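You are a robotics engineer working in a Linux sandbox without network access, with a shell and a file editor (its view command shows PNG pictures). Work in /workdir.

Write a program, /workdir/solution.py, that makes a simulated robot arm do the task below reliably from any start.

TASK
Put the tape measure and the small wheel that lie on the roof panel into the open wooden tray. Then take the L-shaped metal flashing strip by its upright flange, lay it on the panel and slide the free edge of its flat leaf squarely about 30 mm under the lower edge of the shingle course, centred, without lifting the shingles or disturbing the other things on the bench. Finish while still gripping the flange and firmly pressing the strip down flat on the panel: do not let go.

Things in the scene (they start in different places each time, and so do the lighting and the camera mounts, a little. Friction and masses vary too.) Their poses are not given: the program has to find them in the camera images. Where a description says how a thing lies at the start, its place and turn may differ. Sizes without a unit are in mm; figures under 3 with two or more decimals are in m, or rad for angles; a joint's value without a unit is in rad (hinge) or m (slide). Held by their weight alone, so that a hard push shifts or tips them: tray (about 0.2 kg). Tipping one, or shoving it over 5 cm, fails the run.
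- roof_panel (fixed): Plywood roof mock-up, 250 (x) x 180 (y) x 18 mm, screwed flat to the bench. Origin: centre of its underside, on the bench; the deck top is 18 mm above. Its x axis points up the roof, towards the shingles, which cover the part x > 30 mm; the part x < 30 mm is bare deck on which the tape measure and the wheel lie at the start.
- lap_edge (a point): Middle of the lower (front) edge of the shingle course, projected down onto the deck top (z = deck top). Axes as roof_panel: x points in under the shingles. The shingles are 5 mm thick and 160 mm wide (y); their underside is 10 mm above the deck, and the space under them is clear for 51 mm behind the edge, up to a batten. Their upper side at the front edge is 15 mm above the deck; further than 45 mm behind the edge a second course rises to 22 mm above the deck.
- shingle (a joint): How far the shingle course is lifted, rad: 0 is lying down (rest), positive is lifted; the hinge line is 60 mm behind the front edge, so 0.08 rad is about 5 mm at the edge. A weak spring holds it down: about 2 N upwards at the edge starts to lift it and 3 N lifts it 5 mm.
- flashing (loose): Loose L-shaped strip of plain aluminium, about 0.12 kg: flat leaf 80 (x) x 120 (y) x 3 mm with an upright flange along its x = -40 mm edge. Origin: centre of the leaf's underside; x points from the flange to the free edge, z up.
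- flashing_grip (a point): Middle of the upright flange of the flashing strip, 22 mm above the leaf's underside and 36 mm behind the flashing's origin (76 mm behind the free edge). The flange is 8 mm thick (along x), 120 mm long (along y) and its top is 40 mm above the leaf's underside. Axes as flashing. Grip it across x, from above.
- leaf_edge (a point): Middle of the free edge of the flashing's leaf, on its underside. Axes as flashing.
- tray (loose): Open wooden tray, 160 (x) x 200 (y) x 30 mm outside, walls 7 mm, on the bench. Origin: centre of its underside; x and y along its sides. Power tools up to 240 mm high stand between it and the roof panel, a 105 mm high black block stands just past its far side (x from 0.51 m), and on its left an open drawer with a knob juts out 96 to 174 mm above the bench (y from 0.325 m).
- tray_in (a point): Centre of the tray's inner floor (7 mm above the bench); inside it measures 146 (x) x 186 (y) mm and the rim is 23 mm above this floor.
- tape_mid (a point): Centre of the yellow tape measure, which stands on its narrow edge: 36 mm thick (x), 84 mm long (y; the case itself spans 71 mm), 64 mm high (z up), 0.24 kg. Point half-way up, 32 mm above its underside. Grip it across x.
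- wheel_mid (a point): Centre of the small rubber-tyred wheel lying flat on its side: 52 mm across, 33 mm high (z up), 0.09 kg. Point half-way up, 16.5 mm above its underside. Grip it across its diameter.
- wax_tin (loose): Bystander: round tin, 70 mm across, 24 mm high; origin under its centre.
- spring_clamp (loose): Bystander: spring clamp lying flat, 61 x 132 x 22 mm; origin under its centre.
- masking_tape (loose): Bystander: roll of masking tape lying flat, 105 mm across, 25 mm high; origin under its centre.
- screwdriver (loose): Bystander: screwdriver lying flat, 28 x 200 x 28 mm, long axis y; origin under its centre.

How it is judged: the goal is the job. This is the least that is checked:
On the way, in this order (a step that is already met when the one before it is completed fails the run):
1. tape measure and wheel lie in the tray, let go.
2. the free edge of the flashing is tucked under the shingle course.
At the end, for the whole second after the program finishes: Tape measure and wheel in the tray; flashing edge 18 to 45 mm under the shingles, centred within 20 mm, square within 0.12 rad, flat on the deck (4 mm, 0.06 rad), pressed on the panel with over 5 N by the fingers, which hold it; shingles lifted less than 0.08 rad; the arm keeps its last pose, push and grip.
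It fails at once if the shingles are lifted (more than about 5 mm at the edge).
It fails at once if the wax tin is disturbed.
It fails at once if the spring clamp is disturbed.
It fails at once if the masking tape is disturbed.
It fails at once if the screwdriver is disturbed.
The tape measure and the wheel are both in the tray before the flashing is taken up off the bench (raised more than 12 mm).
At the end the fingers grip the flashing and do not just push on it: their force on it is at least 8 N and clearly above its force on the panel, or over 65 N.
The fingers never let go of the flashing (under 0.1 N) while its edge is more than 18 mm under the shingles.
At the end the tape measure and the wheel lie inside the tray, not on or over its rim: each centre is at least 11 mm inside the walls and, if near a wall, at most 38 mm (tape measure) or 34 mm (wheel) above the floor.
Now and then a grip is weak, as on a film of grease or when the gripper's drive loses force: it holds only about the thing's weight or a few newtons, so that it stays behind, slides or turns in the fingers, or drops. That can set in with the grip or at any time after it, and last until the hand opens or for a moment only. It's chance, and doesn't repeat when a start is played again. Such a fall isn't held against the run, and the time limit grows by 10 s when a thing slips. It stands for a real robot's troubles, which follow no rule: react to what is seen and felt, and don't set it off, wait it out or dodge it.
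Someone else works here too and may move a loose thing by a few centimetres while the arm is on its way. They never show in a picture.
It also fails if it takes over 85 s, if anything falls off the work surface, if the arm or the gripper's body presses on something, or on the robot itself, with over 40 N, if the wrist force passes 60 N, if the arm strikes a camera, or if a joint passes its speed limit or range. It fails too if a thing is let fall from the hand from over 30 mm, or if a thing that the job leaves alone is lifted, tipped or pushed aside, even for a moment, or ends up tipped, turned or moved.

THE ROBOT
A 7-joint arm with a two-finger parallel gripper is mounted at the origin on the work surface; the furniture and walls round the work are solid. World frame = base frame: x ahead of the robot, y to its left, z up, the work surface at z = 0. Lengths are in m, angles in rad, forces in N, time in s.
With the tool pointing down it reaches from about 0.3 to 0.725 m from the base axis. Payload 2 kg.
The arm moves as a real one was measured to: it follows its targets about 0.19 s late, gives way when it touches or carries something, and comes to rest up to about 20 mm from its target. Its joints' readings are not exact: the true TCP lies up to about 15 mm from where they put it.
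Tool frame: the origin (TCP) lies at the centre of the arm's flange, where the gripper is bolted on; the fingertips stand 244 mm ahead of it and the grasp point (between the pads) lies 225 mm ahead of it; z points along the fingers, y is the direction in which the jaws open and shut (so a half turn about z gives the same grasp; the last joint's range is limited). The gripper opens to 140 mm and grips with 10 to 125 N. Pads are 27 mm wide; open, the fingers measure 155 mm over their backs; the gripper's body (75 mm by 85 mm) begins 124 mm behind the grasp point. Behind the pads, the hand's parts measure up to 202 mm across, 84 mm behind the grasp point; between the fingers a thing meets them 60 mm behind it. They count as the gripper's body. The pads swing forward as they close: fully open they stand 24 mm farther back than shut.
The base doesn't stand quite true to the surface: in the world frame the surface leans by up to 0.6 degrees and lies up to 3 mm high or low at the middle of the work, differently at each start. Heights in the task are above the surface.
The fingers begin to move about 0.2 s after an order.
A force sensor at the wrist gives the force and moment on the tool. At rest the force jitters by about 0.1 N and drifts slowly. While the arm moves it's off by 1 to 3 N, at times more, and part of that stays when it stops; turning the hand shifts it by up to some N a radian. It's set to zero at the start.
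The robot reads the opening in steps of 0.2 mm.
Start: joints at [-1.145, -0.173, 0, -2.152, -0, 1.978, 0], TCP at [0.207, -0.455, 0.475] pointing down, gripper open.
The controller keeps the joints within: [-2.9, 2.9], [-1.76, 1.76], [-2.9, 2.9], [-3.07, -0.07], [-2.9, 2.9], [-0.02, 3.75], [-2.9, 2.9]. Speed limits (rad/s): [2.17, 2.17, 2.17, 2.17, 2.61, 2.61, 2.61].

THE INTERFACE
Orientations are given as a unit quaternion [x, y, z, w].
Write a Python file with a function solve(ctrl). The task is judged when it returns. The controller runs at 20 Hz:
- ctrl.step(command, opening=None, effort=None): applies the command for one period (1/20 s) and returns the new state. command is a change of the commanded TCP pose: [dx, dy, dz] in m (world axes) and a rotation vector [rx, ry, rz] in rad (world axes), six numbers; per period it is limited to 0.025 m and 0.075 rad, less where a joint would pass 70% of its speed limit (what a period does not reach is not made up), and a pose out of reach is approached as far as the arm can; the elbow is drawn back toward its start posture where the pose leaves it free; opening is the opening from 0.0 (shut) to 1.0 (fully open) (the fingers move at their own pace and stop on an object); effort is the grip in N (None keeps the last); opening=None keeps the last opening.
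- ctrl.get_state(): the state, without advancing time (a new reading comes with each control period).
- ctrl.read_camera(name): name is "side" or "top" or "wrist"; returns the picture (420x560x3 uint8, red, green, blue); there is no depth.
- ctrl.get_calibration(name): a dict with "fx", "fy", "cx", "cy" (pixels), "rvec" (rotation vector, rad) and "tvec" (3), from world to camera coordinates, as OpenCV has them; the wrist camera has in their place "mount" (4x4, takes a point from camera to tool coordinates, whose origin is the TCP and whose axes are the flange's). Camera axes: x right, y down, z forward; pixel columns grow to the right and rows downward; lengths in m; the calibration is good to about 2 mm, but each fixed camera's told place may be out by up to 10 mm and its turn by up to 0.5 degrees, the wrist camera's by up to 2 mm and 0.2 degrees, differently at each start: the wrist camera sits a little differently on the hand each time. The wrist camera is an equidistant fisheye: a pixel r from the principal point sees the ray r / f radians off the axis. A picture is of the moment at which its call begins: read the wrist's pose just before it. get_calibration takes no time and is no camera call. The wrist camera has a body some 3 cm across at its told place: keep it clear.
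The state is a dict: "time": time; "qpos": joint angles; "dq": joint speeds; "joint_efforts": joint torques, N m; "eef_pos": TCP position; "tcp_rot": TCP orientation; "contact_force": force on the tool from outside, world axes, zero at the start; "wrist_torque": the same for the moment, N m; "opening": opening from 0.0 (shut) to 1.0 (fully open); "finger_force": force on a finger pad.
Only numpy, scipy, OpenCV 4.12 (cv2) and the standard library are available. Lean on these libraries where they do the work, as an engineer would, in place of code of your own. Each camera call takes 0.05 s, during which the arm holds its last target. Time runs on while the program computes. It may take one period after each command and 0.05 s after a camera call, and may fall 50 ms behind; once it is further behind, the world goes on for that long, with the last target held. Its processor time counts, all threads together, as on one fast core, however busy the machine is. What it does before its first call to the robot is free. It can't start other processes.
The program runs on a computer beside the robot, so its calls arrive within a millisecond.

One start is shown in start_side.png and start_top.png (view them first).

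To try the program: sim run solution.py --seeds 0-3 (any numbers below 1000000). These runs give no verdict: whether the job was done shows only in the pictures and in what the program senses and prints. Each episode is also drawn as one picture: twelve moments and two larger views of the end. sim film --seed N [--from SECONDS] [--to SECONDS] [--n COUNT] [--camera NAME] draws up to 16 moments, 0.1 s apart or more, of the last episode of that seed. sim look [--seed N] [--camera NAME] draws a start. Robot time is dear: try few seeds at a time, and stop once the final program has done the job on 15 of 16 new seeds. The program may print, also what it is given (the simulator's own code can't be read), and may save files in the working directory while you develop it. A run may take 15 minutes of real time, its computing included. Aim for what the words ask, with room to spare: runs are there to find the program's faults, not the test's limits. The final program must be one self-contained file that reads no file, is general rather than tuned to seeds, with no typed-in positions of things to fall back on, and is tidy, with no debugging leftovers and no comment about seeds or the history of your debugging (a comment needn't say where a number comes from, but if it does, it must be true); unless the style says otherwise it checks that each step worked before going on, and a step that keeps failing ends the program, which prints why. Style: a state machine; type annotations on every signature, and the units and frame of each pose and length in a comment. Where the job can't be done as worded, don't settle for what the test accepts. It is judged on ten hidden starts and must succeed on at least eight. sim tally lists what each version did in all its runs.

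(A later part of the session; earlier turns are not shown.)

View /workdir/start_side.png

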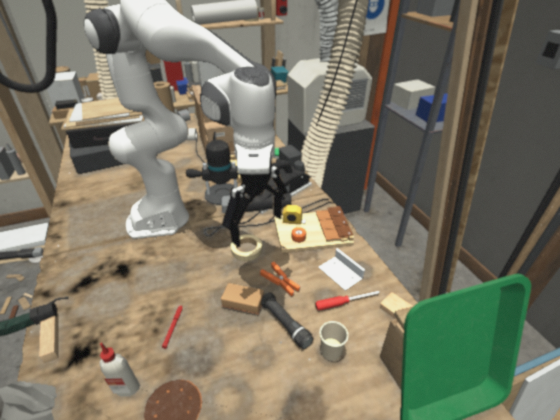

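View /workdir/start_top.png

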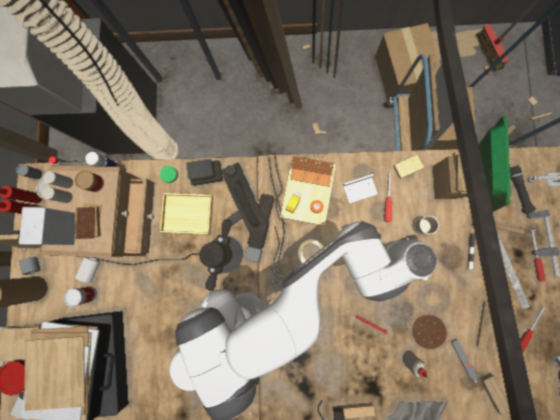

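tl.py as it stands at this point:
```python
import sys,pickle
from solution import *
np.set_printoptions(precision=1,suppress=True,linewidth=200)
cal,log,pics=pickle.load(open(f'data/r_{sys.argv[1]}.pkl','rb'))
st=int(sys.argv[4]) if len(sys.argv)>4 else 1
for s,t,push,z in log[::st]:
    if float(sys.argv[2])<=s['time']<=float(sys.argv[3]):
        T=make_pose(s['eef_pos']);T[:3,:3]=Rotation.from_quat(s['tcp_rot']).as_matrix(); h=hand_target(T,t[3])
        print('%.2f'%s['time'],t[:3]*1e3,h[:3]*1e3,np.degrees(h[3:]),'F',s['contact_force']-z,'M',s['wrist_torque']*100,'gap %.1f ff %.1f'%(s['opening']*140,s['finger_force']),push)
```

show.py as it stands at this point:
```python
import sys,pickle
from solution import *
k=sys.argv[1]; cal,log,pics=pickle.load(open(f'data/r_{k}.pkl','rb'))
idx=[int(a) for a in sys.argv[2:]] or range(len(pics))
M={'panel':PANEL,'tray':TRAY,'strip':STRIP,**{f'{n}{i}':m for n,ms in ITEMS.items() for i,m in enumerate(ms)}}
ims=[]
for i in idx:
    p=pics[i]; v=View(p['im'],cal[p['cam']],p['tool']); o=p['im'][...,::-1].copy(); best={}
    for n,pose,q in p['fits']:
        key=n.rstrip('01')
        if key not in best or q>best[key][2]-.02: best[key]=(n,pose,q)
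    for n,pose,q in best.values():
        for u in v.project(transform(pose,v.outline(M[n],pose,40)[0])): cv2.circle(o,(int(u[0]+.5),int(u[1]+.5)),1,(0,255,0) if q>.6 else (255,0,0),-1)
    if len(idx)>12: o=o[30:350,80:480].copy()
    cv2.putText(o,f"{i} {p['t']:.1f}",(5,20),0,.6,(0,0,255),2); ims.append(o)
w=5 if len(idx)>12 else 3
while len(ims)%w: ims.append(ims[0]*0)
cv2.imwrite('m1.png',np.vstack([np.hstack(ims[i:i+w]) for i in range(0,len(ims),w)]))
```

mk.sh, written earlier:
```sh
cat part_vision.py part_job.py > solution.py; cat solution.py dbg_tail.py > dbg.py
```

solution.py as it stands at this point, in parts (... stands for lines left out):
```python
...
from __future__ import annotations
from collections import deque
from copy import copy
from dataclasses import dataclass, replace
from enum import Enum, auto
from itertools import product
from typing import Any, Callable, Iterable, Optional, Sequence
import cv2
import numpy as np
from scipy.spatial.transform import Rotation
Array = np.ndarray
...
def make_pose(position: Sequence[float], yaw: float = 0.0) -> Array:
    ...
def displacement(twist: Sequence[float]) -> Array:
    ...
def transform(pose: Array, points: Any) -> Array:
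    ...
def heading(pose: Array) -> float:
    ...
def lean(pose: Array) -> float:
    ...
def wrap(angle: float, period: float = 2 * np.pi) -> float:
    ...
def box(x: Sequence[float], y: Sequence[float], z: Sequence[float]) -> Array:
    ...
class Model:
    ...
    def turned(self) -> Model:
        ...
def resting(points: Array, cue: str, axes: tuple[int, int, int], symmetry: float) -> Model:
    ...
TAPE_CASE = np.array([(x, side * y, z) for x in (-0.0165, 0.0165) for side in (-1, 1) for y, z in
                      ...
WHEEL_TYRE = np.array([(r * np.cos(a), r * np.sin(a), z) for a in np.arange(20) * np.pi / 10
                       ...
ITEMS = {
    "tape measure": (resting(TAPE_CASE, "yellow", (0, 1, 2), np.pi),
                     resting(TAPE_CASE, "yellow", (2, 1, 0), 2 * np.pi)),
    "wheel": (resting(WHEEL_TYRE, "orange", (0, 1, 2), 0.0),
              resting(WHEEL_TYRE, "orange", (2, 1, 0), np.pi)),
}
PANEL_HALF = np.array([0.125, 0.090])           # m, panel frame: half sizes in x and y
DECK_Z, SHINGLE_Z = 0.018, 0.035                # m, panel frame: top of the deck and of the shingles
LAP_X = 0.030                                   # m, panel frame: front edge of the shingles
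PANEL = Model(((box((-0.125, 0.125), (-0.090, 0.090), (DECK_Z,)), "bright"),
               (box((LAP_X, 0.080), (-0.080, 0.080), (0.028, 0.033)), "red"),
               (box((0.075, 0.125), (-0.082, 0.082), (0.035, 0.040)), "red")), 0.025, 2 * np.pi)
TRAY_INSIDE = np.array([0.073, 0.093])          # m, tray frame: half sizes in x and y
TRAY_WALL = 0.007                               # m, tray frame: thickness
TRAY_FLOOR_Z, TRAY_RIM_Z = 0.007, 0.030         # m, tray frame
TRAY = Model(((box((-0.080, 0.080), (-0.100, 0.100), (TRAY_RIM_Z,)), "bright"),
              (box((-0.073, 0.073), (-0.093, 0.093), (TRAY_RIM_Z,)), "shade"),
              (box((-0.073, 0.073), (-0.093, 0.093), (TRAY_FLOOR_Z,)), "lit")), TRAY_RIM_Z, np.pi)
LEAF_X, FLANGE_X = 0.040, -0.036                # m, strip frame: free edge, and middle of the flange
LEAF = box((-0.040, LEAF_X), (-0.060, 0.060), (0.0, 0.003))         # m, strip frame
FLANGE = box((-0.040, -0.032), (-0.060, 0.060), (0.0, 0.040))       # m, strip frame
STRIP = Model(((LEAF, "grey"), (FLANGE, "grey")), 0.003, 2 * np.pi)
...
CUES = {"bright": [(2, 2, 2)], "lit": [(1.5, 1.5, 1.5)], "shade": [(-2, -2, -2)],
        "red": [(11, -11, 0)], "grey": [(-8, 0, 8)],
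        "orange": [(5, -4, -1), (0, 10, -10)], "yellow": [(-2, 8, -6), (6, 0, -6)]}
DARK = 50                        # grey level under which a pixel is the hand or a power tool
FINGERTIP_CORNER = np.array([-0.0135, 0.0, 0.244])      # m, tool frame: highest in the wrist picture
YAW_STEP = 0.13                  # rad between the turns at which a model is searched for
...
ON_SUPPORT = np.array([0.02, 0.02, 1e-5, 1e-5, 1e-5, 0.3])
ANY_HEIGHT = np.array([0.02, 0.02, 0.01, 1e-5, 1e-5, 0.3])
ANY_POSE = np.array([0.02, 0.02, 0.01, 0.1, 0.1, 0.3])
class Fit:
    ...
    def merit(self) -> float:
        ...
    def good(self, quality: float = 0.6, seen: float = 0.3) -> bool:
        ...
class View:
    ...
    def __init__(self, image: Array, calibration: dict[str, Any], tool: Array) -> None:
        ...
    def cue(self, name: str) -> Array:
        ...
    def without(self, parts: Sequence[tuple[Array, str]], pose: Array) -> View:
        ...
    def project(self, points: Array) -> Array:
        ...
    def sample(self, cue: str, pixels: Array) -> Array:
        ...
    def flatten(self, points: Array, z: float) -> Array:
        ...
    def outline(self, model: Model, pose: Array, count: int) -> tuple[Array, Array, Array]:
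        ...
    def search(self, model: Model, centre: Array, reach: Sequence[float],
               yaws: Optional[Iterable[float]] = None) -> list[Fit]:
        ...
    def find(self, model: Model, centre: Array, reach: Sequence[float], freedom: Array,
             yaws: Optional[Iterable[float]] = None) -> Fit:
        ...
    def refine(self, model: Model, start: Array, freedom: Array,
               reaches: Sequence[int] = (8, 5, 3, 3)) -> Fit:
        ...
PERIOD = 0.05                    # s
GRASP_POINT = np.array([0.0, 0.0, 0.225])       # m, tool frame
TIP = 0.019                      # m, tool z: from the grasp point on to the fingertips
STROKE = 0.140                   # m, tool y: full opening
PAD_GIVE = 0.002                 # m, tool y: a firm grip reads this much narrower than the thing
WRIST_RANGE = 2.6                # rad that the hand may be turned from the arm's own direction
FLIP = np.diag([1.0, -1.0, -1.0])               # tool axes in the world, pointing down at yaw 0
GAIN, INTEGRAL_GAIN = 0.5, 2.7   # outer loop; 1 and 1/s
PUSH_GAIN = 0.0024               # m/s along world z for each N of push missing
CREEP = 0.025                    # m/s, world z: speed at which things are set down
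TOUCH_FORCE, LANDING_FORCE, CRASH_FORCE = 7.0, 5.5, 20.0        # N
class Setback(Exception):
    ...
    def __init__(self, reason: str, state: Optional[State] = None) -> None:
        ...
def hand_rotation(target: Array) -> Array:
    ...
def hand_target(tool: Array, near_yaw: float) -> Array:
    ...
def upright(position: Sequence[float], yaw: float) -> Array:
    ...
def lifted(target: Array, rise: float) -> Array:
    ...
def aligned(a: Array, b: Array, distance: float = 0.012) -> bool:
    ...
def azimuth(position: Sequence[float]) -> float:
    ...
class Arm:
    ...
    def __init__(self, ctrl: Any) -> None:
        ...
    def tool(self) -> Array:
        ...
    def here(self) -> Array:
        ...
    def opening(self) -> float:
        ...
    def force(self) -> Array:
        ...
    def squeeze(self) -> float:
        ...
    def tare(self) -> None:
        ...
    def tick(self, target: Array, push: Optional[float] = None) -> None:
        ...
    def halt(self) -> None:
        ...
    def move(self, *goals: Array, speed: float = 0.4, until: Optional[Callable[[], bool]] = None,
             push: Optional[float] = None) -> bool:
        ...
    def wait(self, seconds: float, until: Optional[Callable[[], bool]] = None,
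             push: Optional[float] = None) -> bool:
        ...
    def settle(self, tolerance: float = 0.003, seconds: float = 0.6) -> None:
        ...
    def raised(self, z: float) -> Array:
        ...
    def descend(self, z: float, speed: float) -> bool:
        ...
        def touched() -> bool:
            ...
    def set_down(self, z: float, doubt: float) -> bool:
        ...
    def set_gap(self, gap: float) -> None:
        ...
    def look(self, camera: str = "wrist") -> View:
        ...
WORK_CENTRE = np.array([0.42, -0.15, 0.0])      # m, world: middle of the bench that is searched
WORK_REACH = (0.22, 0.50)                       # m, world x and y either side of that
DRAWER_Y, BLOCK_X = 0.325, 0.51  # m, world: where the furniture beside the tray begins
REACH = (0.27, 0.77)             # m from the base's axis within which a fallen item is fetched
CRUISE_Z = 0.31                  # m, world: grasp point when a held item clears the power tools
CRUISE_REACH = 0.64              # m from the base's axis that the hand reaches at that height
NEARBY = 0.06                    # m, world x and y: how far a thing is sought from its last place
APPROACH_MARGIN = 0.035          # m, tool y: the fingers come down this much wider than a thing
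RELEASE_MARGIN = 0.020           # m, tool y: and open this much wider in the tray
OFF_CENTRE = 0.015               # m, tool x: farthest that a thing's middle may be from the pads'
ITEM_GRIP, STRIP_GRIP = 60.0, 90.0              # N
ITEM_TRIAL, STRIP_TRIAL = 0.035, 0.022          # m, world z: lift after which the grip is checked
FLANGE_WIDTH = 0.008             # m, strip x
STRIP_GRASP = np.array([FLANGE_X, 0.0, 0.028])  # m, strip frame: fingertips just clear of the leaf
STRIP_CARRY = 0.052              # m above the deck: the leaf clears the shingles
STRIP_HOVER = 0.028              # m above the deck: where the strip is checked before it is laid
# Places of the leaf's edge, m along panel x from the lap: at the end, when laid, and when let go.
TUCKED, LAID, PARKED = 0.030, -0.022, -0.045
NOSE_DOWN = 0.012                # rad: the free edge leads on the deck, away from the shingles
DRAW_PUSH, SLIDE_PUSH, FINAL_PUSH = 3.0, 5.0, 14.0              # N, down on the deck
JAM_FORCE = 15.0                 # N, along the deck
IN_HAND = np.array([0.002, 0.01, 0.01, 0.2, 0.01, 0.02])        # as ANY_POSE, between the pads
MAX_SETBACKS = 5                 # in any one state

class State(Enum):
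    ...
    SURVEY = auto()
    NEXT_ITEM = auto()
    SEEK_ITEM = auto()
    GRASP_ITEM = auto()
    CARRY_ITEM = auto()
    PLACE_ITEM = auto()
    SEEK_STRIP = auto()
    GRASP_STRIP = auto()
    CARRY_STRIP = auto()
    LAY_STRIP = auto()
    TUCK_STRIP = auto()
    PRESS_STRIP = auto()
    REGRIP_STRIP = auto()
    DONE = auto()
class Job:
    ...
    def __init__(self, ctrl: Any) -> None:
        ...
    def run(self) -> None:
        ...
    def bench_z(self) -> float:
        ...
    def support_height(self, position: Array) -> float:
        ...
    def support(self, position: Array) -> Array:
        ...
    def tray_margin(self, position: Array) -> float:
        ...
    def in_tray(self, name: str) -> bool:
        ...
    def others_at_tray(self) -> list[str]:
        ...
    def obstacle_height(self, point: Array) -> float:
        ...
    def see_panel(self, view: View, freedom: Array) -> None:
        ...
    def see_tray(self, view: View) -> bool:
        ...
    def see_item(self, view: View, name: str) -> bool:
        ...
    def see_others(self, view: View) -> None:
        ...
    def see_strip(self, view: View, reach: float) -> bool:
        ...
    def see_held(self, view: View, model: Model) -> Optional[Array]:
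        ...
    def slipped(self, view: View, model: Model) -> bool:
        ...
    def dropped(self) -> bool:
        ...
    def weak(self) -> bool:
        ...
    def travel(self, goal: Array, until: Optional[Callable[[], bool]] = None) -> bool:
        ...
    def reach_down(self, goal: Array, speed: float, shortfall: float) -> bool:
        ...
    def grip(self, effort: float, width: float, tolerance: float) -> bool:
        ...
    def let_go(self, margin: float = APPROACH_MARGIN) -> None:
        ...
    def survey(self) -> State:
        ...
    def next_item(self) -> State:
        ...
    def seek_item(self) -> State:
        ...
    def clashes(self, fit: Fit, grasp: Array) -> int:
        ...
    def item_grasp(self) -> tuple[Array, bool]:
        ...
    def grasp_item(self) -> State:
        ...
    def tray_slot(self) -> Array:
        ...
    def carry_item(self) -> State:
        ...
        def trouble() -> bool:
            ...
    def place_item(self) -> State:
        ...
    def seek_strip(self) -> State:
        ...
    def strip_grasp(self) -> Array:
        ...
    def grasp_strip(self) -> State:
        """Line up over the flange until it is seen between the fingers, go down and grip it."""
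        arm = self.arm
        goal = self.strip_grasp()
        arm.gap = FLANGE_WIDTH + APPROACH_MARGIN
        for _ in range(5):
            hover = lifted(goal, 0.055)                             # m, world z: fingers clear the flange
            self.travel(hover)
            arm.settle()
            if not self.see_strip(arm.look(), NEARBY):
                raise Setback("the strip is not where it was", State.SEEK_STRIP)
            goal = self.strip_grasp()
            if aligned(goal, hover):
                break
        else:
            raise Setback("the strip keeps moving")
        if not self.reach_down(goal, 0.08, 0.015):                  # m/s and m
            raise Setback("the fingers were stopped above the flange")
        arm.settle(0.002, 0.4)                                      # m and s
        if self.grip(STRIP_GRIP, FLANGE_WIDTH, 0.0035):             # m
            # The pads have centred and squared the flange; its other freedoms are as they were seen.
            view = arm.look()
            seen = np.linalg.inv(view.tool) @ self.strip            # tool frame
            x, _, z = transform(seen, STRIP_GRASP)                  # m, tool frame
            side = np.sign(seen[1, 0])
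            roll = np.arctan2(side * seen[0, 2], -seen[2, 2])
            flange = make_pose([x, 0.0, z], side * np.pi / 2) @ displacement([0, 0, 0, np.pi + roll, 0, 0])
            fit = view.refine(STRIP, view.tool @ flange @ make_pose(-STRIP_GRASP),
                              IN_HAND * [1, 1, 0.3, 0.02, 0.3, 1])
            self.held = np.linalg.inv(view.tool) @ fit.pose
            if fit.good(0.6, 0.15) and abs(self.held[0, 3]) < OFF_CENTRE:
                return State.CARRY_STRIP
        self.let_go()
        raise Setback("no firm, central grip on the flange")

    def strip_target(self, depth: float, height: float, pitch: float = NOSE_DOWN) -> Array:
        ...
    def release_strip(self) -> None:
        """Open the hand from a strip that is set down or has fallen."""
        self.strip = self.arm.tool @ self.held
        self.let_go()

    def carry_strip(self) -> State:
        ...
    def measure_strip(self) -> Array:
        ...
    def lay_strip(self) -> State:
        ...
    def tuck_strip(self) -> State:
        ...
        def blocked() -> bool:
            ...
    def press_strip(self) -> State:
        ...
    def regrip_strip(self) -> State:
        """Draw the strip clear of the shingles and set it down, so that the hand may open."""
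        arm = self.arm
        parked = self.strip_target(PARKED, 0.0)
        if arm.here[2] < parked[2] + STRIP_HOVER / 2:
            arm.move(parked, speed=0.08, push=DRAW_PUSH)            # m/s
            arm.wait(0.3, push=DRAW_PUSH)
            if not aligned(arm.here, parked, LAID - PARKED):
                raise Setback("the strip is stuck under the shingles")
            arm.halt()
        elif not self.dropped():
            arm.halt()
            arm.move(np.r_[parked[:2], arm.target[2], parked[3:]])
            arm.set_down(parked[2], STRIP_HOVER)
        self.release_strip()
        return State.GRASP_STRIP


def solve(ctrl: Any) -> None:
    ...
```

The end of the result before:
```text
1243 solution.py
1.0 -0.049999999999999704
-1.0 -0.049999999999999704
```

```bash
cd /workdir; sed -i 's/roll = np.arctan2(side \* seen/roll = np.arctan2(-side * seen/' part_job.py; sh mk.sh; wc -l part_*.py; grep -c "^class\|^def" solution.py; sim run dbg.py --seeds 100-105
```

```text
  914 part_job.py
  329 part_vision.py
 1243 total
22
seed 100: ran (46.87 s, 2.02 s of it while the program computed)
  peaks (forces smoothed over 0.04 s; joint_speed as a share of its limit): {'wrist_N': 13.47, 'joint_speed': 0.46}
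  printed:
    Edge 33 mm under the shingles, 0 mm off centre, 0.000 rad off square, 0.008 rad off flat; push 15 N, grip 90 N.
    Done at 45.6 s.
    log 22
seed 101: ran (47.68 s, 1.18 s of it while the program computed)
  peaks (forces smoothed over 0.04 s; joint_speed as a share of its limit): {'wrist_N': 13.94, 'joint_speed': 0.46}
  printed:
    Edge 32 mm under the shingles, 1 mm off centre, 0.002 rad off square, 0.007 rad off flat; push 14 N, grip 90 N.
    Done at 46.4 s.
    log 21
seed 102: ran (54.98 s, 2.67 s of it while the program computed)
  peaks (forces smoothed over 0.04 s; joint_speed as a share of its limit): {'wrist_N': 15.15, 'joint_speed': 0.47}; upsets: ['tray was moved 26 mm at 17.5 s']
  printed:
    8.9 s, CARRY_ITEM: the tape measure fell
    Edge 32 mm under the shingles, 0 mm off centre, 0.001 rad off square, 0.007 rad off flat; push 16 N, grip 91 N.
    Done at 53.7 s.
    log 23
seed 103: ran (48.44 s, 1.29 s of it while the program computed)
  peaks (forces smoothed over 0.04 s; joint_speed as a share of its limit): {'wrist_N': 13.57, 'joint_speed': 0.48}; upsets: ['tray was moved 18 mm at 9.6 s']
  printed:
    Edge 32 mm under the shingles, 2 mm off centre, 0.001 rad off square, 0.008 rad off flat; push 14 N, grip 90 N.
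    Done at 47.1 s.
    log 20
seed 104: ran (53.76 s, 2.31 s of it while the program computed)
  peaks (forces smoothed over 0.04 s; joint_speed as a share of its limit): {'wrist_N': 14.22, 'joint_speed': 0.46}
  printed:
    9.2 s, CARRY_ITEM: the tape measure slipped
    Edge 33 mm under the shingles, 1 mm off centre, 0.001 rad off square, 0.007 rad off flat; push 15 N, grip 91 N.
    Done at 52.5 s.
    log 25
seed 105: ran (48.21 s, 2.06 s of it while the program computed)
  peaks (forces smoothed over 0.04 s; joint_speed as a share of its limit): {'wrist_N': 13.69, 'joint_speed': 0.51}; upsets: ['tray was moved 29 mm at 10.9 s']
  printed:
    Edge 32 mm under the shingles, 1 mm off centre, 0.001 rad off square, 0.007 rad off flat; push 14 N, grip 90 N.
    Done at 46.9 s.
    log 24
seed 100 drawn, picture: /workdir/pics/film_30_100.png
seed 101 drawn, picture: /workdir/pics/film_30_101.png
seed 102 drawn, picture: /workdir/pics/film_30_102.png
seed 103 drawn, picture: /workdir/pics/film_30_103.png
seed 104 drawn, picture: /workdir/pics/film_30_104.png
seed 105 drawn, picture: /workdir/pics/film_30_105.png
6 run
```

```bash
cd /workdir; sed -n '/== carry_item/,$p' data/r_23.txt | head -32| cut -c1-150; python3 tl.py 23 6.7 9 ; sed -n '/== carry_item/,$p' data/r_25.txt | head -14| cut -c1-150; python3 tl.py 25 6.7 9.2 2; sim film --seed 102 --from 7.2 --to 9.4 --n 12 --camera wrist
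```

```text
7.09 == carry_item tape measure
7.74 look 4 here [ 406.4 -294.4   79.3] [-27.3  -0.4  -0.4] err [ 0.7 -1.5 -6.5] F [-0.1  0.4 -2.9] gap 32.8 ff 60
7.74     tape measure0 [ 404.3 -293.5   50.3] 63.4 n[ 3.7 -1.2] q0.92 s0.48
7.74    slipped -> False
8.89 !! the tape measure fell
8.89 == seek_item tape measure
10.54 look 5 here [ 406.9 -293.5  310.5] [-27.5  -0.   -0.1] err [ 1.2 -0.6  0.5] F [-0.3  0.2 -0.1] gap 140.0 ff 0
10.54     tray [427.4 177.    1.9] -6.9 n[ 0. -0.] q0.63 s0.94
10.64     tape measure0 [ 387.2 -280.1   13.9] 45.4 n[-0.  0.] q0.94 s1.00
10.72     tape measure1 [ 397.9 -270.9   18.8] 44.7 n[ 0. -0.] q0.55 s1.00
10.72     tape measure0 [ 387.  -279.9   15.7] 45.4 n[-0.  0.] q0.94 s1.00
10.79     tape measure1 [ 397.7 -270.7   20.7] 44.7 n[ 0. -0.] q0.55 s1.00
10.79     tape measure0 [ 386.6 -279.5   19.9] 45.3 n[-0.  0.] q0.92 s1.00
10.79 == next_item tape measure
10.79 == grasp_item tape measure
11.94 look 6 here [ 384.6 -278.5  136.4] [-44.5   0.2   0.2] err [-2.   1.   1.5] F [-1.1  0.6 -0.7] gap 67.9 ff 0
11.94     tape measure0 [ 389.5 -276.2   21.7] 45.6 n[-0.  0.] q0.96 s1.00
12.02     tape measure1 [ 377.7 -286.2   36.4] -134.4 n[ 0. -0.] q0.52 s1.00
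12.02     tape measure0 [ 389.8 -276.6   19.9] 45.7 n[ 0. -0.] q0.95 s1.00
13.57    descend -> False z 50.4 goal 50.9 F [ 0.6 -0.2  0.5]
14.12    grip -> True
14.17 look 7 here [ 391.6 -276.    50.7] [-44.4   0.1  -0.2] err [ 1.8  0.6 -0.2] F [ 0.6 -0.2  2.3] gap 32.8 ff 60
14.17     tape measure0 [ 389.9 -274.2   21.6] 46.2 n[ 2.8 -2.6] q0.94 s0.48
14.17 == carry_item tape measure
14.82 look 8 here [ 391.7 -276.4   79.8] [-44.4  -0.2  -0.5] err [ 1.9  0.1 -6.1] F [ 0.4 -0.3 -1.8] gap 32.8 ff 59
14.82     tape measure0 [ 390.1 -274.8   50.8] 46.2 n[ 2.7 -2.4] q0.94 s0.48
14.82    slipped -> False
17.47 == place_item tape measure
17.72 look 9 here [424.1 147.8 247.6] [-7.   0.5  1.2] err [-0.2  0.8 -2.4] F [ 0.5 -0.8 -3.5] gap 32.8 ff 59
17.72     tape measure0 [420.9 148.1 219.2] 83.3 n[ 6.4 -0.7] q0.94 s0.36
17.78     tray [406.7 203.2   1.9] -6.8 n[-0.  0.] q0.71 s0.80
19.03 look 10 here [400.5 171.8  85.3] [-6.9 -0.   0.7] err [-2.9 -1.6 -3.1] F [ 0.8 -0.6 -3.4] gap 32.8 ff 59
6.74 [ 405.7 -292.9   50.9] [ 407.2 -292.8   50.6] [-27.4   0.2  -0.1] F [-0.6 -0.1 -0.2] M [-5.1 -0.5 -0.6] gap 58.1 ff 0.0 None
6.79 [ 405.7 -292.9   50.9] [ 407.  -292.9   50.6] [-27.4   0.2  -0.1] F [-0.6  0.2 -0.1] M [-5.4 -1.2  0.6] gap 45.6 ff 0.0 None
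6.84 [ 405.7 -292.9   50.9] [ 407.  -292.9   50.6] [-27.3   0.2  -0.1] F [-7.2 -0.5 20.4] M [-41.5 219.   16.9] gap 33.5 ff 20.7 None
6.89 [ 405.7 -292.9   50.9] [ 407.5 -293.4   51.4] [-27.2   0.1  -0.2] F [ 0.  -0.4 -1.2] M [-14.  -10.1   0.4] gap 32.8 ff 59.5 None
6.94 [ 405.7 -292.9   50.9] [ 407.  -293.    50.9] [-27.2   0.1  -0.1] F [-1.7  1.4  5.5] M [21.2  8.1 -0.3] gap 32.8 ff 61.0 None
6.99 [ 405.7 -292.9   50.9] [ 407.  -293.    50.9] [-27.2   0.1  -0.1] F [-0.4  0.4  0.4] M [ 5.3 -3.7 -0.1] gap 32.8 ff 59.9 None
7.04 [ 405.7 -292.9   50.9] [ 407.  -293.    50.9] [-27.2   0.1  -0.1] F [-0.3  0.3  1.8] M [ 9.7 -1.1 -1.3] gap 32.8 ff 60.0 None
7.14 [ 405.7 -292.9   52.4] [ 407.  -293.    50.9] [-27.2   0.1  -0.1] F [-0.2  0.5  1.6] M [13.1 -2.5 -2.3] gap 32.8 ff 60.0 None
7.19 [ 405.7 -292.9   56.7] [ 407.  -293.    50.9] [-27.2   0.1  -0.1] F [-0.2  0.6  1.8] M [15.4 -0.9 -2.9] gap 32.8 ff 60.0 None
7.24 [ 405.7 -292.9   63. ] [ 407.  -293.    50.9] [-27.2   0.1  -0.1] F [-0.1  0.6  1.5] M [15.5 -3.6 -2.7] gap 32.8 ff 60.0 None
7.29 [ 405.7 -292.9   70.3] [ 407.  -293.    50.9] [-27.2   0.1  -0.1] F [ 0.3  0.3 -1.4] M [ -1.4 -11.8  -0.3] gap 32.8 ff 59.8 None
7.34 [ 405.7 -292.9   77.2] [ 407.1 -293.2   51.1] [-27.2   0.1  -0.1] F [-0.1  0.2 -3.2] M [-3.3 -1.6 -0.6] gap 32.8 ff 59.7 None
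7.39 [ 405.7 -292.9   82.6] [ 407.3 -293.7   52. ] [-27.2   0.   -0.2] F [-0.3  0.4 -3.3] M [-2.1  1.9  0. ] gap 32.8 ff 59.7 None
7.44 [ 405.7 -292.9   85.5] [ 407.6 -294.3   54.1] [-27.3  -0.1  -0.3] F [ 0.7  0.2 -3.8] M [-8.1 -4.2 -0.1] gap 32.8 ff 59.7 None
7.49 [ 405.7 -292.9   85.9] [ 407.5 -294.5   57.7] [-27.3  -0.2  -0.4] F [-0.3 -0.  -4. ] M [-6.9 -1.4 -0.8] gap 32.8 ff 59.7 None
7.54 [ 405.7 -292.9   85.9] [ 407.1 -294.6   62.5] [-27.3  -0.2  -0.4] F [-0.5  0.2 -3.7] M [-5.1  1.2 -0. ] gap 32.8 ff 59.7 None
7.59 [ 405.7 -292.9   85.9] [ 406.8 -294.6   68.1] [-27.3  -0.2  -0.4] F [-0.1 -0.4 -3.2] M [-5.3  0.5 -0.1] gap 32.8 ff 59.7 None
7.64 [ 405.7 -292.9   85.9] [ 406.6 -294.5   73.9] [-27.3  -0.3  -0.4] F [ 0.   0.8 -2.9] M [-4.   1.1  0.1] gap 32.8 ff 59.7 None
7.69 [ 405.7 -292.9   85.9] [ 406.4 -294.4   79.3] [-27.3  -0.4  -0.4] F [-0.5  0.4 -2.4] M [-3.2  0.9  0. ] gap 32.8 ff 59.7 None
7.79 [ 405.7 -292.9   87.4] [ 406.  -293.8   87.4] [-27.2  -0.5  -0.5] F [-0.4  0.  -1.9] M [-1.8  0.7 -0.1] gap 32.8 ff 59.7 None
7.84 [ 405.7 -292.9   92. ] [ 405.9 -293.5   89.7] [-27.2  -0.5  -0.5] F [-0.2  0.1 -1.6] M [-1.9  0.  -0.3] gap 32.8 ff 59.7 None
7.89 [ 405.7 -292.9   99.5] [ 405.5 -293.2   90.8] [-27.2  -0.5  -0.5] F [-0.3  0.4 -1.8] M [-2.7 -0.3  0.2] gap 32.8 ff 59.7 None
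7.94 [ 405.7 -292.9  109.7] [ 405.1 -292.9   91.2] [-27.2  -0.4  -0.4] F [-0.2  0.4 -2.5] M [ 3.  -4.7 -2.4] gap 32.8 ff 59.2 None
7.99 [ 405.7 -292.9  122.3] [ 404.4 -292.5   91.6] [-27.2  -0.3  -0.2] F [-0.3  0.4 -3.6] M [-0.4 -0.3 -0.4] gap 32.8 ff 59.2 None
8.04 [ 405.7 -292.9  137. ] [ 403.7 -292.2   93.2] [-27.2  -0.1   0. ] F [-0.5  0.2 -5. ] M [-1.   2.6 -0. ] gap 33.3 ff 32.3 None
8.09 [ 405.7 -292.9  153.3] [ 403.3 -292.2   97. ] [-27.2   0.    0.3] F [-1.1 -0.  -5.7] M [-1.4  3.9 -0.2] gap 33.5 ff 27.3 None
8.14 [ 405.7 -292.9  170.9] [ 403.5 -292.7  104. ] [-27.3   0.2   0.5] F [-0.8 -0.1 -4.9] M [-1.7  2.2 -0.8] gap 33.5 ff 23.7 None
8.19 [ 405.7 -292.9  170.7] [ 404.5 -293.7  114.7] [-27.3   0.2   0.6] F [ 0.2  0.2 -4.3] M [-4.  -0.4  0. ] gap 33.5 ff 16.7 None
8.24 [ 405.7 -292.9  168.2] [ 406.  -295.2  129.1] [-27.3   0.2   0.6] F [-0.2  0.3 -3. ] M [-13.2   5.8   1. ] gap 33.3 ff 9.4 None
8.29 [ 405.7 -292.9  162.8] [ 408.4 -297.1  145.4] [-27.3  -0.1   0.4] F [0.4 0.1 1.1] M [-13.4  -4.4   1. ] gap 15.5 ff 0.0 None
8.34 [ 405.7 -292.9  162.8] [ 410.6 -298.8  160.4] [-27.3  -0.5  -0.1] F [ 0.5 -0.6  2.8] M [-11.3  -9.7   0. ] gap 0.9 ff 0.0 None
8.39 [ 405.7 -292.9  162.8] [ 411.6 -299.7  171.8] [-27.3  -0.9  -0.6] F [ 0.9 -0.   3. ] M [-10.4 -11.5  -0.1] gap 0.0 ff 0.0 None
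8.44 [ 405.7 -292.9  162.8] [ 411.2 -299.2  178.7] [-27.3  -1.1  -0.9] F [-0.6  0.3  2.4] M [-2.6  3.2  0.6] gap 0.0 ff 0.0 None
8.49 [ 405.7 -292.9  162.8] [ 409.9 -298.1  182. ] [-27.3  -1.2  -0.9] F [-0.6 -0.2  2.2] M [ 0.4  2.3 -0.2] gap 0.0 ff 0.0 None
8.54 [ 405.7 -292.9  162.8] [ 408.4 -296.8  181.8] [-27.3  -1.1  -0.8] F [-0.7  0.1  1.5] M [1.6 3.6 0.4] gap 10.0 ff 0.0 None
8.59 [ 405.7 -292.9  162.8] [ 406.5 -295.3  179.2] [-27.2  -0.9  -0.5] F [-0.2 -0.1  1. ] M [-1.5 -2.9  0.5] gap 22.3 ff 0.0 None
8.64 [ 405.7 -292.9  162.8] [ 403.9 -293.5  175.2] [-27.3  -0.6  -0.1] F [-0.4  0.3  0.8] M [0.5 1.2 0. ] gap 34.9 ff 0.0 None
8.69 [ 405.7 -292.9  162.8] [ 401.3 -291.7  170.7] [-27.3  -0.2   0.3] F [-0.8  1.  -0.1] M [1.3 2.6 0.2] gap 47.4 ff 0.0 None
8.74 [ 405.7 -292.9  162.8] [ 399.2 -290.3  166.4] [-27.3   0.1   0.7] F [-0.4  0.2 -0.2] M [0.6 2.6 0.5] gap 60.0 ff 0.0 None
8.79 [ 405.7 -292.9  162.8] [ 397.9 -289.5  163. ] [-27.3   0.3   1. ] F [-0.5  0.1 -1. ] M [-1.3  1.8  0.1] gap 67.5 ff 0.0 None
8.84 [ 405.7 -292.9  162.8] [ 397.4 -289.4  160.7] [-27.3   0.4   1.2] F [-0.6  0.3 -0.7] M [-3.3 -2.1  0.5] gap 67.7 ff 0.0 None
8.89 [ 405.7 -292.9  162.8] [ 397.7 -289.7  159.4] [-27.3   0.5   1.2] F [-0.8  0.3 -0.4] M [-5.2 -2.9  0.3] gap 67.7 ff 0.0 None
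8.94 [ 405.7 -292.9  164.3] [ 398.5 -290.4  159.2] [-27.3   0.4   1.1] F [-0.8 -0.1 -0.2] M [-5.8 -4.  -0.2] gap 67.7 ff 0.0 None
8.99 [ 405.7 -292.9  168.9] [ 399.6 -291.1  159.5] [-27.3   0.3   0.9] F [-0.4  0.  -0. ] M [-7.1 -6.5 -0.4] gap 67.7 ff 0.0 None
6.84 == carry_item tape measure
8.74    set_down -> True z 42.1 goal 53.8 F [-0.   1.2  5.7]
9.24 !! the tape measure slipped
9.24 == grasp_item tape measure
10.79 look 4 here [ 441.9 -193.8  135.6] [-40.4   0.1   0.5] err [-3.7  1.6 -2.2] F [ 0.1  0.1 -0.2] gap 67.9 ff 0
10.79     tape measure0 [ 444.8 -199.5   25.5] 49.3 n[0. 0.] q0.92 s0.92
10.88     tape measure1 [ 452.3 -188.8   39.8] 49.5 n[ 0. -0.] q0.56 s0.86
10.88     tape measure0 [ 445.3 -200.4   22.8] 49.5 n[-0. -0.] q0.92 s0.92
12.43    descend -> False z 53.1 goal 53.8 F [ 0.1 -0.2 -0.3]
12.97    grip -> True
13.03 look 5 here [ 446.7 -200.2   53.5] [-40.5   0.1  -0.1] err [ 1.4  0.2 -0.3] F [0.  0.3 1.1] gap 32.8 ff 60
13.03     tape measure0 [ 444.2 -198.    25.5] 49.8 n[ 3.  -2.5] q0.93 s0.50
13.03 == carry_item tape measure
13.68 look 6 here [ 446.7 -200.6   82.9] [-40.5  -0.1  -0.6] err [ 1.4 -0.2 -5.8] F [-0.2  0.3 -2. ] gap 32.8 ff 59
6.79 [ 445.6 -195.4   53.8] [ 446.9 -195.5   53.7] [-40.1  -0.   -0. ] F [0.3 0.5 1.3] M [ 1.1 -4.7 -3. ] gap 32.8 ff 59.5 None
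6.94 [ 445.6 -195.4   59.6] [ 446.9 -195.6   53.7] [-40.1  -0.   -0. ] F [0.5 0.9 0.3] M [ 17.8 -14.2  -1.7] gap 33.3 ff 34.5 None
7.04 [ 445.6 -195.4   73.2] [ 446.9 -195.6   53.7] [-40.1  -0.   -0. ] F [ 0.1  0.5 -1.6] M [  3.4 -12.1  -1.3] gap 33.3 ff 32.8 None
7.14 [ 445.6 -195.4   73.2] [ 447.4 -196.2   54.9] [-40.1  -0.1  -0.1] F [-0.1  0.5 -3.5] M [-0.2 -1.4  0.1] gap 33.3 ff 32.0 None
7.24 [ 445.6 -195.4   70.7] [ 448.6 -197.4   58.7] [-40.2  -0.3  -0.5] F [ 0.1  0.1 -2.8] M [-1.7 -3.3 -0.6] gap 33.3 ff 28.7 None
7.34 [ 445.6 -195.4   68.2] [ 448.7 -197.9   63.3] [-40.2  -0.4  -0.6] F [ 0.2  0.3 -2.4] M [-0.1 -5.7 -0.5] gap 33.3 ff 25.0 None
7.44 [ 445.6 -195.4   65.7] [ 447.9 -197.5   67.1] [-40.2  -0.5  -0.5] F [ 0.1  0.3 -2. ] M [-1.8 -4.5 -1.9] gap 33.1 ff 29.6 None
7.54 [ 445.6 -195.4   63.2] [ 446.9 -196.8   68.8] [-40.1  -0.4  -0.4] F [-0.   0.1 -2.4] M [-0.   0.1 -0.7] gap 32.8 ff 32.1 None
7.64 [ 445.6 -195.4   60.7] [ 446.7 -196.7   68.7] [-40.1  -0.4  -0.3] F [ 0.4  0.5 -0.5] M [  5.7 -10.4  -1. ] gap 32.8 ff 32.2 None
7.74 [ 445.6 -195.4   58.2] [ 446.7 -196.7   68.7] [-40.1  -0.4  -0.3] F [0.7 0.3 0.2] M [  6.1 -18.5  -1.6] gap 32.8 ff 32.3 None
7.84 [ 445.6 -195.4   55.7] [ 446.6 -196.7   68.6] [-40.1  -0.4  -0.3] F [0.9 0.3 2.1] M [  3.  -27.7  -1.1] gap 32.8 ff 32.5 None
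7.94 [ 445.6 -195.4   53.2] [ 446.4 -196.6   68.2] [-40.1  -0.4  -0.3] F [1.4 0.2 2.9] M [  8.2 -45.9  -2.2] gap 33.1 ff 32.7 None
8.04 [ 445.6 -195.4   50.7] [ 445.5 -195.8   66. ] [-40.1  -0.3  -0. ] F [1.7 0.2 3.6] M [ 14.4 -44.3  -2.8] gap 33.1 ff 34.9 None
8.14 [ 445.6 -195.4   48.2] [ 444.7 -195.    61.7] [-40.1  -0.2   0.2] F [1.2 0.6 4.1] M [ 23.4 -34.5  -4.6] gap 33.1 ff 39.4 None
8.24 [ 445.6 -195.4   45.7] [ 444.5 -194.8   56.4] [-40.1  -0.1   0.2] F [0.4 0.9 4.6] M [ 29.  -26.8  -1.9] gap 33.1 ff 46.1 None
8.34 [ 445.6 -195.4   43.2] [ 444.6 -194.6   51.1] [-40.1  -0.    0.3] F [0.8 0.9 2.6] M [ 30.3 -32.6  -2.3] gap 33.3 ff 33.2 None
8.44 [ 445.6 -195.4   40.7] [ 444.4 -194.4   46.1] [-40.1   0.    0.3] F [0.9 0.8 2.2] M [ 34.8 -33.6  -2.3] gap 33.5 ff 32.7 None
8.54 [ 445.6 -195.4   38.2] [ 444.5 -194.3   42.4] [-40.1   0.1   0.3] F [0.9 1.3 2.7] M [ 38.  -30.7  -1.6] gap 33.5 ff 32.7 None
8.64 [ 445.6 -195.4   35.7] [ 445.2 -195.2   42.1] [-40.1  -0.    0.2] F [0.2 1.1 4.7] M [22.7 -0.5 -0.8] gap 33.7 ff 29.6 None
8.74 [ 445.6 -195.4   33.2] [ 445.3 -195.8   42.1] [-40.2  -0.    0.1] F [-0.1  1.4  7.5] M [28.9 15.9 -0.3] gap 33.7 ff 30.3 None
8.84 [ 445.3 -195.8   42.1] [ 445.7 -196.4   42.1] [-40.2  -0.1  -0. ] F [-0.5  1.   7.6] M [13.6 17.8 -0.8] gap 33.7 ff 31.5 None
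8.94 [ 445.3 -195.8   42.1] [ 445.6 -196.6   42.1] [-40.3  -0.1  -0. ] F [0.2 1.  6.6] M [11.4 -6.2 -1.4] gap 33.7 ff 31.2 None
9.04 [ 445.3 -195.8   42.1] [ 443.8 -196.3   40.5] [-40.3  -0.    0.2] F [0.2 0.2 0.1] M [-0.6 -0.6  0.5] gap 56.1 ff 0.0 None
9.14 [ 445.3 -195.8   42.1] [ 442.2 -196.    38.6] [-40.3   0.    0.4] F [-0.   1.3  3.5] M [45.3 -3.  -3.6] gap 67.7 ff 1.4 None
picture: /workdir/pics/part_1_102.png
```

```bash
cd /workdir; for n in 1 2; do cat dbg.py > w$n.py; cat >> w$n.py <<E
def HOOK(job,ctrl):
    arm=job.arm; st=[0]
    class C:
        def __getattr__(s,k): return getattr(ctrl,k)
        def step(s,c,o,e):
            if st[0]==0 and job.item=='' and o==0 and arm.state['finger_force']>60:
                d=transform(np.linalg.inv(job.panel)@arm.tool@job.held,[LEAF_X,0,0])
                if d[2]<.024 and abs(d[1])<.02 and d[0]-LAP_X>.02 and ($n==1 or arm.force[2]>11): st[0]=1; print('inject',arm.state['time'])
            if st[0]==1:
                e=10.
                if o>0: st[0]=2
            return ctrl.step(c,o,e)
    arm.ctrl=C()
E
done; sim run w1.py --seeds 106; sim run w2.py --seeds 107; for k in 26 27; do sed -n '/== tuck_strip/,$p' data/r_$k.txt | grep -v "panel\|slipped" | cut -c1-150|head -34; done; python3 show.py 27 $(seq 19 30)
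```

```text
seed 106: ran (60.18 s, 1.98 s of it while the program computed)
  peaks (forces smoothed over 0.04 s; joint_speed as a share of its limit): {'wrist_N': 15.15, 'joint_speed': 0.49}
  printed:
    inject 43.475
    45.8 s, PRESS_STRIP: the grip gave way under the push
    Edge 32 mm under the shingles, 0 mm off centre, 0.000 rad off square, 0.008 rad off flat; push 15 N, grip 90 N.
    Done at 58.9 s.
    log 26
seed 106 drawn, picture: /workdir/pics/film_31_106.png
1 run
seed 107: ran (70.23 s, 2.48 s of it while the program computed)
  peaks (forces smoothed over 0.04 s; joint_speed as a share of its limit): {'wrist_N': 14.61, 'joint_speed': 0.47}
  printed:
    inject 49.2917
    49.7 s, PRESS_STRIP: the grip gave way under the push
    57.8 s, CARRY_STRIP: the strip slipped while being lifted
    Edge 33 mm under the shingles, 1 mm off centre, 0.000 rad off square, 0.007 rad off flat; push 15 N, grip 90 N.
    Done at 68.9 s.
    log 27
seed 107 drawn, picture: /workdir/pics/film_32_107.png
1 run
42.17 == tuck_strip 
42.23 look 19 here [ 436.6 -280.4   54. ] [71.5 -0.7  0.3] err [ 2.9 -2.   0.6] F [-0.3  1.   2.4] gap 4.6 ff 89
42.23     strip [ 470.8 -293.4   25.5] -18.7 n[0.1 0.2] q0.85 s0.56
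42.23    measure_strip -> (array([-13.7,  -2.4,  -0.7]), 'yaw 0.2', array([-0.1,  0.2]))
44.27 look 20 here [ 479.8 -292.7   55.3] [71.3 -0.2  1. ] err [ 0.7 -0.4  4.7] F [-0.7  0.6  5.3] gap 5.5 ff 71
44.27     strip [ 513.8 -305.7   27.5] -18.8 n[ 0.1 -2.3] q0.78 s0.38
44.27    measure_strip -> (array([30.6, -0.2,  1. ]), 'yaw 0.1', array([0.8, 0. ]))
44.27 == press_strip 
45.77 look 21 here [ 481.5 -293.2   53.5] [71.1 -0.4  0.5] err [ 2.3 -1.  19.8] F [-2.5  2.6 14.1] gap 5.5 ff 71
45.77     strip [ 515.8 -306.5   26.5] -18.9 n[-0.2 -1.6] q0.77 s0.37
45.77    measure_strip -> (array([32.9, -0.6,  0.2]), 'yaw -0.2', array([ 0.4, -0. ]))
45.83 !! the grip gave way under the push
45.83 == regrip_strip 
48.17 == grasp_strip 
49.62 look 22 here [ 403.7 -265.   109.6] [71.1 -0.2  1. ] err [-2.1  1.5  0.3] F [0.1 0.1 1.2] gap 43.1 ff 0
49.73     strip [ 439.  -279.2   24.9] -18.6 n[-0.  0.] q0.94 s0.88
49.73     strip [ 438.9 -279.2   24.9] -18.6 n[0.1 0.6] q0.95 s0.88
49.73     strip [ 439.  -279.3   24.9] 161.3 n[0.1 0.6] q0.58 s0.79
49.73     strip [ 439.1 -279.2   24. ] -18.6 n[0.1 0.6] q0.95 s0.89
51.13    descend -> False z 50.7 goal 52.0 F [-0.1  0.2 -0.1]
51.93    grip -> True
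51.98 look 23 here [ 406.3 -268.1   51.8] [71.4 -0.6  0. ] err [ 1.3 -0.6 -0.2] F [-0.  -0.1  0. ] gap 4.8 ff 89
51.98     strip [ 441.7 -278.8   24.6] -18.7 n[0.  0.6] q0.86 s0.55
51.98 == carry_strip 
52.53 look 24 here [ 407.6 -268.9   65.3] [71.4 -0.9 -0.5] err [ 2.6 -1.5 -8.7] F [ 0.5  0.1 -1.6] gap 4.8 ff 89
52.53     strip [ 443.2 -279.8   38.6] -18.8 n[-0.4  1. ] q0.86 s0.55
52.88 == lay_strip 
53.28 look 25 here [ 427.3 -279.6   81.6] [71.6 -0.3  0.4] err [-1.1 -2.2  0.5] F [ 0.2  0.2 -0.9] gap 4.8 ff 89
53.28     strip [ 462.5 -290.2   54. ] -18.6 n[0.6 0.6] q0.85 s0.56
53.28    measure_strip -> (array([-22.4,  -0.9,  26.6]), 'yaw 0.5', array([0.3, 0. ]))
54.78    set_down -> True z 51.7 goal 55.5 F [-1.8  0.8  6.8]
55.18 == tuck_strip 
55.23 look 26 here [ 432.2 -280.5   52. ] [71.1 -0.5  0.1] err [ 1.1 -0.5 -0.5] F [-0.4 -0.3  2.7] gap 4.8 ff 89
55.23     strip [ 467.6 -291.4   25. ] -19.1 n[0.2 0.6] q0.85 s0.56
46.09 == tuck_strip 
46.14 look 20 here [ 414.9 -255.    53. ] [77.6 -1.1  0.6] err [ 3.3 -2.3  0.4] F [-0.3  0.4  2.6] gap 4.8 ff 90
46.14     strip [ 450.  -264.    24.2] -12.2 n[0.4 0. ] q0.99 s0.48
46.14    measure_strip -> (array([-13.6,  -3.5,  -0.4]), 'yaw 0.2', array([-0.1,  0.2]))
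48.24 look 21 here [ 459.2 -261.1   54. ] [77.5 -0.6  1.3] err [ 0.6 -0.1  4. ] F [-0.8  1.1  5.4] gap 4.8 ff 90
48.24     strip [ 494.  -270.4   26.5] -12.6 n[1.4 0.9] q1.00 s0.29
48.24    measure_strip -> (array([30.6,  0.1,  1.2]), 'yaw 0.1', array([ 0.8, -0.1]))
48.24 == press_strip 
49.69 look 22 here [ 460.3 -262.4   52.1] [77.4 -1.   0.9] err [ 1.9 -1.5 19.1] F [-2.3  2.7 13.7] gap 5.5 ff 71
49.69     strip [ 495.5 -271.9   25.1] -12.5 n[1.  1.5] q1.00 s0.28
49.69    measure_strip -> (array([32.5, -1.3,  0.1]), 'yaw 0.0', array([0.3, 0.1]))
49.74 !! the grip gave way under the push
49.74 == regrip_strip 
52.09 == grasp_strip 
53.54 look 23 here [ 379.9 -241.7  108.2] [77.3 -0.7  1.5] err [-2.6  1.6  0. ] F [0.1 0.4 1.3] gap 43.1 ff 0
53.60     strip [ 416.9 -252.7   23.2] -12.3 n[-0.  0.] q0.95 s0.88
53.60     strip [ 416.8 -252.6   23.2] -12.4 n[0.5 1. ] q0.95 s0.88
53.60     strip [ 416.9 -252.6   23.2] 167.6 n[0.5 1. ] q0.59 s0.79
53.60     strip [ 416.9 -252.6   22.8] -12.4 n[0.5 1. ] q0.95 s0.88
55.00    descend -> False z 49.6 goal 51.0 F [-0.  -0.1 -0.4]
55.80    grip -> True
55.85 look 24 here [ 383.1 -244.9   50.8] [77.6 -0.9  0.4] err [ 1.1 -0.5 -0.2] F [-0.1 -0.3 -0.6] gap 4.8 ff 89
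55.85     strip [ 419.1 -251.5   22.9] -12.3 n[0.4 1. ] q1.00 s0.46
55.85 == carry_strip 
57.25    set_down -> True z 46.4 goal 51.0 F [-3.7  1.8 15.3]
57.75 == grasp_strip 
59.20 look 25 here [ 377.6 -240.2  102.1] [77.8 -0.9  0.7] err [-5.4  2.3  0.5] F [ 0.5 -0.3  0.2] gap 43.1 ff 0
59.27     strip [ 429.2 -254.9   23.2] -11.9 n[-0.  0.] q0.94 s0.67
59.27     strip [ 429.3 -254.9   23.2] -12.2 n[0.5 1. ] q0.93 s0.67
59.27     strip [ 429.3 -254.8   23.2] 167.8 n[0.5 1. ] q0.53 s0.61
59.27     strip [ 429.4 -254.9   22.9] -12.3 n[0.5 1. ] q0.94 s0.67
59.92 look 26 here [ 395.  -248.3  106.7] [78.1 -1.5 -0.2] err [ 0.5 -1.5  0.7] F [0.5 0.1 0.2] gap 43.1 ff 0
59.98     strip [ 429.4 -254.7   23.2] -12.2 n[-0.  0.] q0.95 s0.89
59.98     strip [ 429.3 -254.7   23.2] -12.3 n[0.5 1. ] q0.95 s0.89
```

```bash
cd /workdir; python3 - <<'E'
s=open('part_job.py').read()
s=s.replace("0.030, -0.022, -0.045","0.030, -0.027, -0.045")
a='''        self.strip = self.arm.tool @ self.held
        self.let_go()
'''
assert s.count(a)==1
s=s.replace(a,'''        self.strip = self.arm.tool @ self.held
        self.arm.move(lifted(self.arm.target, 0.005))               # m, world z: lest a fingertip drag it
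        self.let_go()
''')
s=s.replace("if not aligned(arm.here, parked, LAID - PARKED):","if not aligned(arm.here, parked, -LAID):")
open('part_job.py','w').write(s)
E
sh mk.sh; sim run solution.py --seeds 200-207 | grep -v drawn
```

```text
seed 200: ran (48.19 s, 1.54 s of it while the program computed)
  peaks (forces smoothed over 0.04 s; joint_speed as a share of its limit): {'wrist_N': 13.52, 'joint_speed': 0.48}
  printed:
    Edge 32 mm under the shingles, 0 mm off centre, 0.000 rad off square, 0.007 rad off flat; push 14 N, grip 91 N.
    Done at 46.9 s.
seed 201: ran (55.89 s, 1.39 s of it while the program computed)
  peaks (forces smoothed over 0.04 s; joint_speed as a share of its limit): {'wrist_N': 14.28, 'joint_speed': 0.49}
  printed:
    22.9 s, CARRY_ITEM: the wheel slipped
    Edge 32 mm under the shingles, 1 mm off centre, 0.001 rad off square, 0.007 rad off flat; push 14 N, grip 91 N.
    Done at 54.6 s.
seed 202: ran (48.72 s, 1.52 s of it while the program computed)
  peaks (forces smoothed over 0.04 s; joint_speed as a share of its limit): {'wrist_N': 14.22, 'joint_speed': 0.48}
  printed:
    Edge 32 mm under the shingles, 1 mm off centre, 0.001 rad off square, 0.008 rad off flat; push 14 N, grip 91 N.
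    Done at 47.4 s.
seed 203: ran (48.96 s, 1.36 s of it while the program computed)
  peaks (forces smoothed over 0.04 s; joint_speed as a share of its limit): {'wrist_N': 14.29, 'joint_speed': 0.48}; upsets: ['tray was moved 23 mm at 10.5 s']
  printed:
    Edge 32 mm under the shingles, 0 mm off centre, 0.001 rad off square, 0.007 rad off flat; push 14 N, grip 91 N.
    Done at 47.7 s.
seed 204: ran (47.03 s, 1.43 s of it while the program computed)
  peaks (forces smoothed over 0.04 s; joint_speed as a share of its limit): {'wrist_N': 14.29, 'joint_speed': 0.53}
  printed:
    Edge 32 mm under the shingles, 0 mm off centre, 0.001 rad off square, 0.007 rad off flat; push 14 N, grip 91 N.
    Done at 45.7 s.
seed 205: ran (48.18 s, 1.52 s of it while the program computed)
  peaks (forces smoothed over 0.04 s; joint_speed as a share of its limit): {'wrist_N': 14.92, 'joint_speed': 0.58}; upsets: ['tray was moved 21 mm at 10.7 s']
  printed:
    Edge 32 mm under the shingles, 1 mm off centre, 0.000 rad off square, 0.008 rad off flat; push 14 N, grip 92 N.
    Done at 46.9 s.
seed 206: ran (47.3 s, 1.1 s of it while the program computed)
  peaks (forces smoothed over 0.04 s; joint_speed as a share of its limit): {'wrist_N': 14.03, 'joint_speed': 0.47}; upsets: ['tray was moved 22 mm at 10.7 s']
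  printed:
    Edge 33 mm under the shingles, 1 mm off centre, 0.000 rad off square, 0.007 rad off flat; push 15 N, grip 90 N.
    Done at 46.0 s.
seed 207: ran (52.18 s, 1.57 s of it while the program computed)
  peaks (forces smoothed over 0.04 s; joint_speed as a share of its limit): {'wrist_N': 14.55, 'joint_speed': 0.55}; upsets: ['tray was moved 16 mm at 9.7 s']
  printed:
    21.1 s, CARRY_ITEM: the wheel slipped
    Edge 32 mm under the shingles, 1 mm off centre, 0.000 rad off square, 0.007 rad off flat; push 15 N, grip 91 N.
    Done at 50.9 s.
8 run
```

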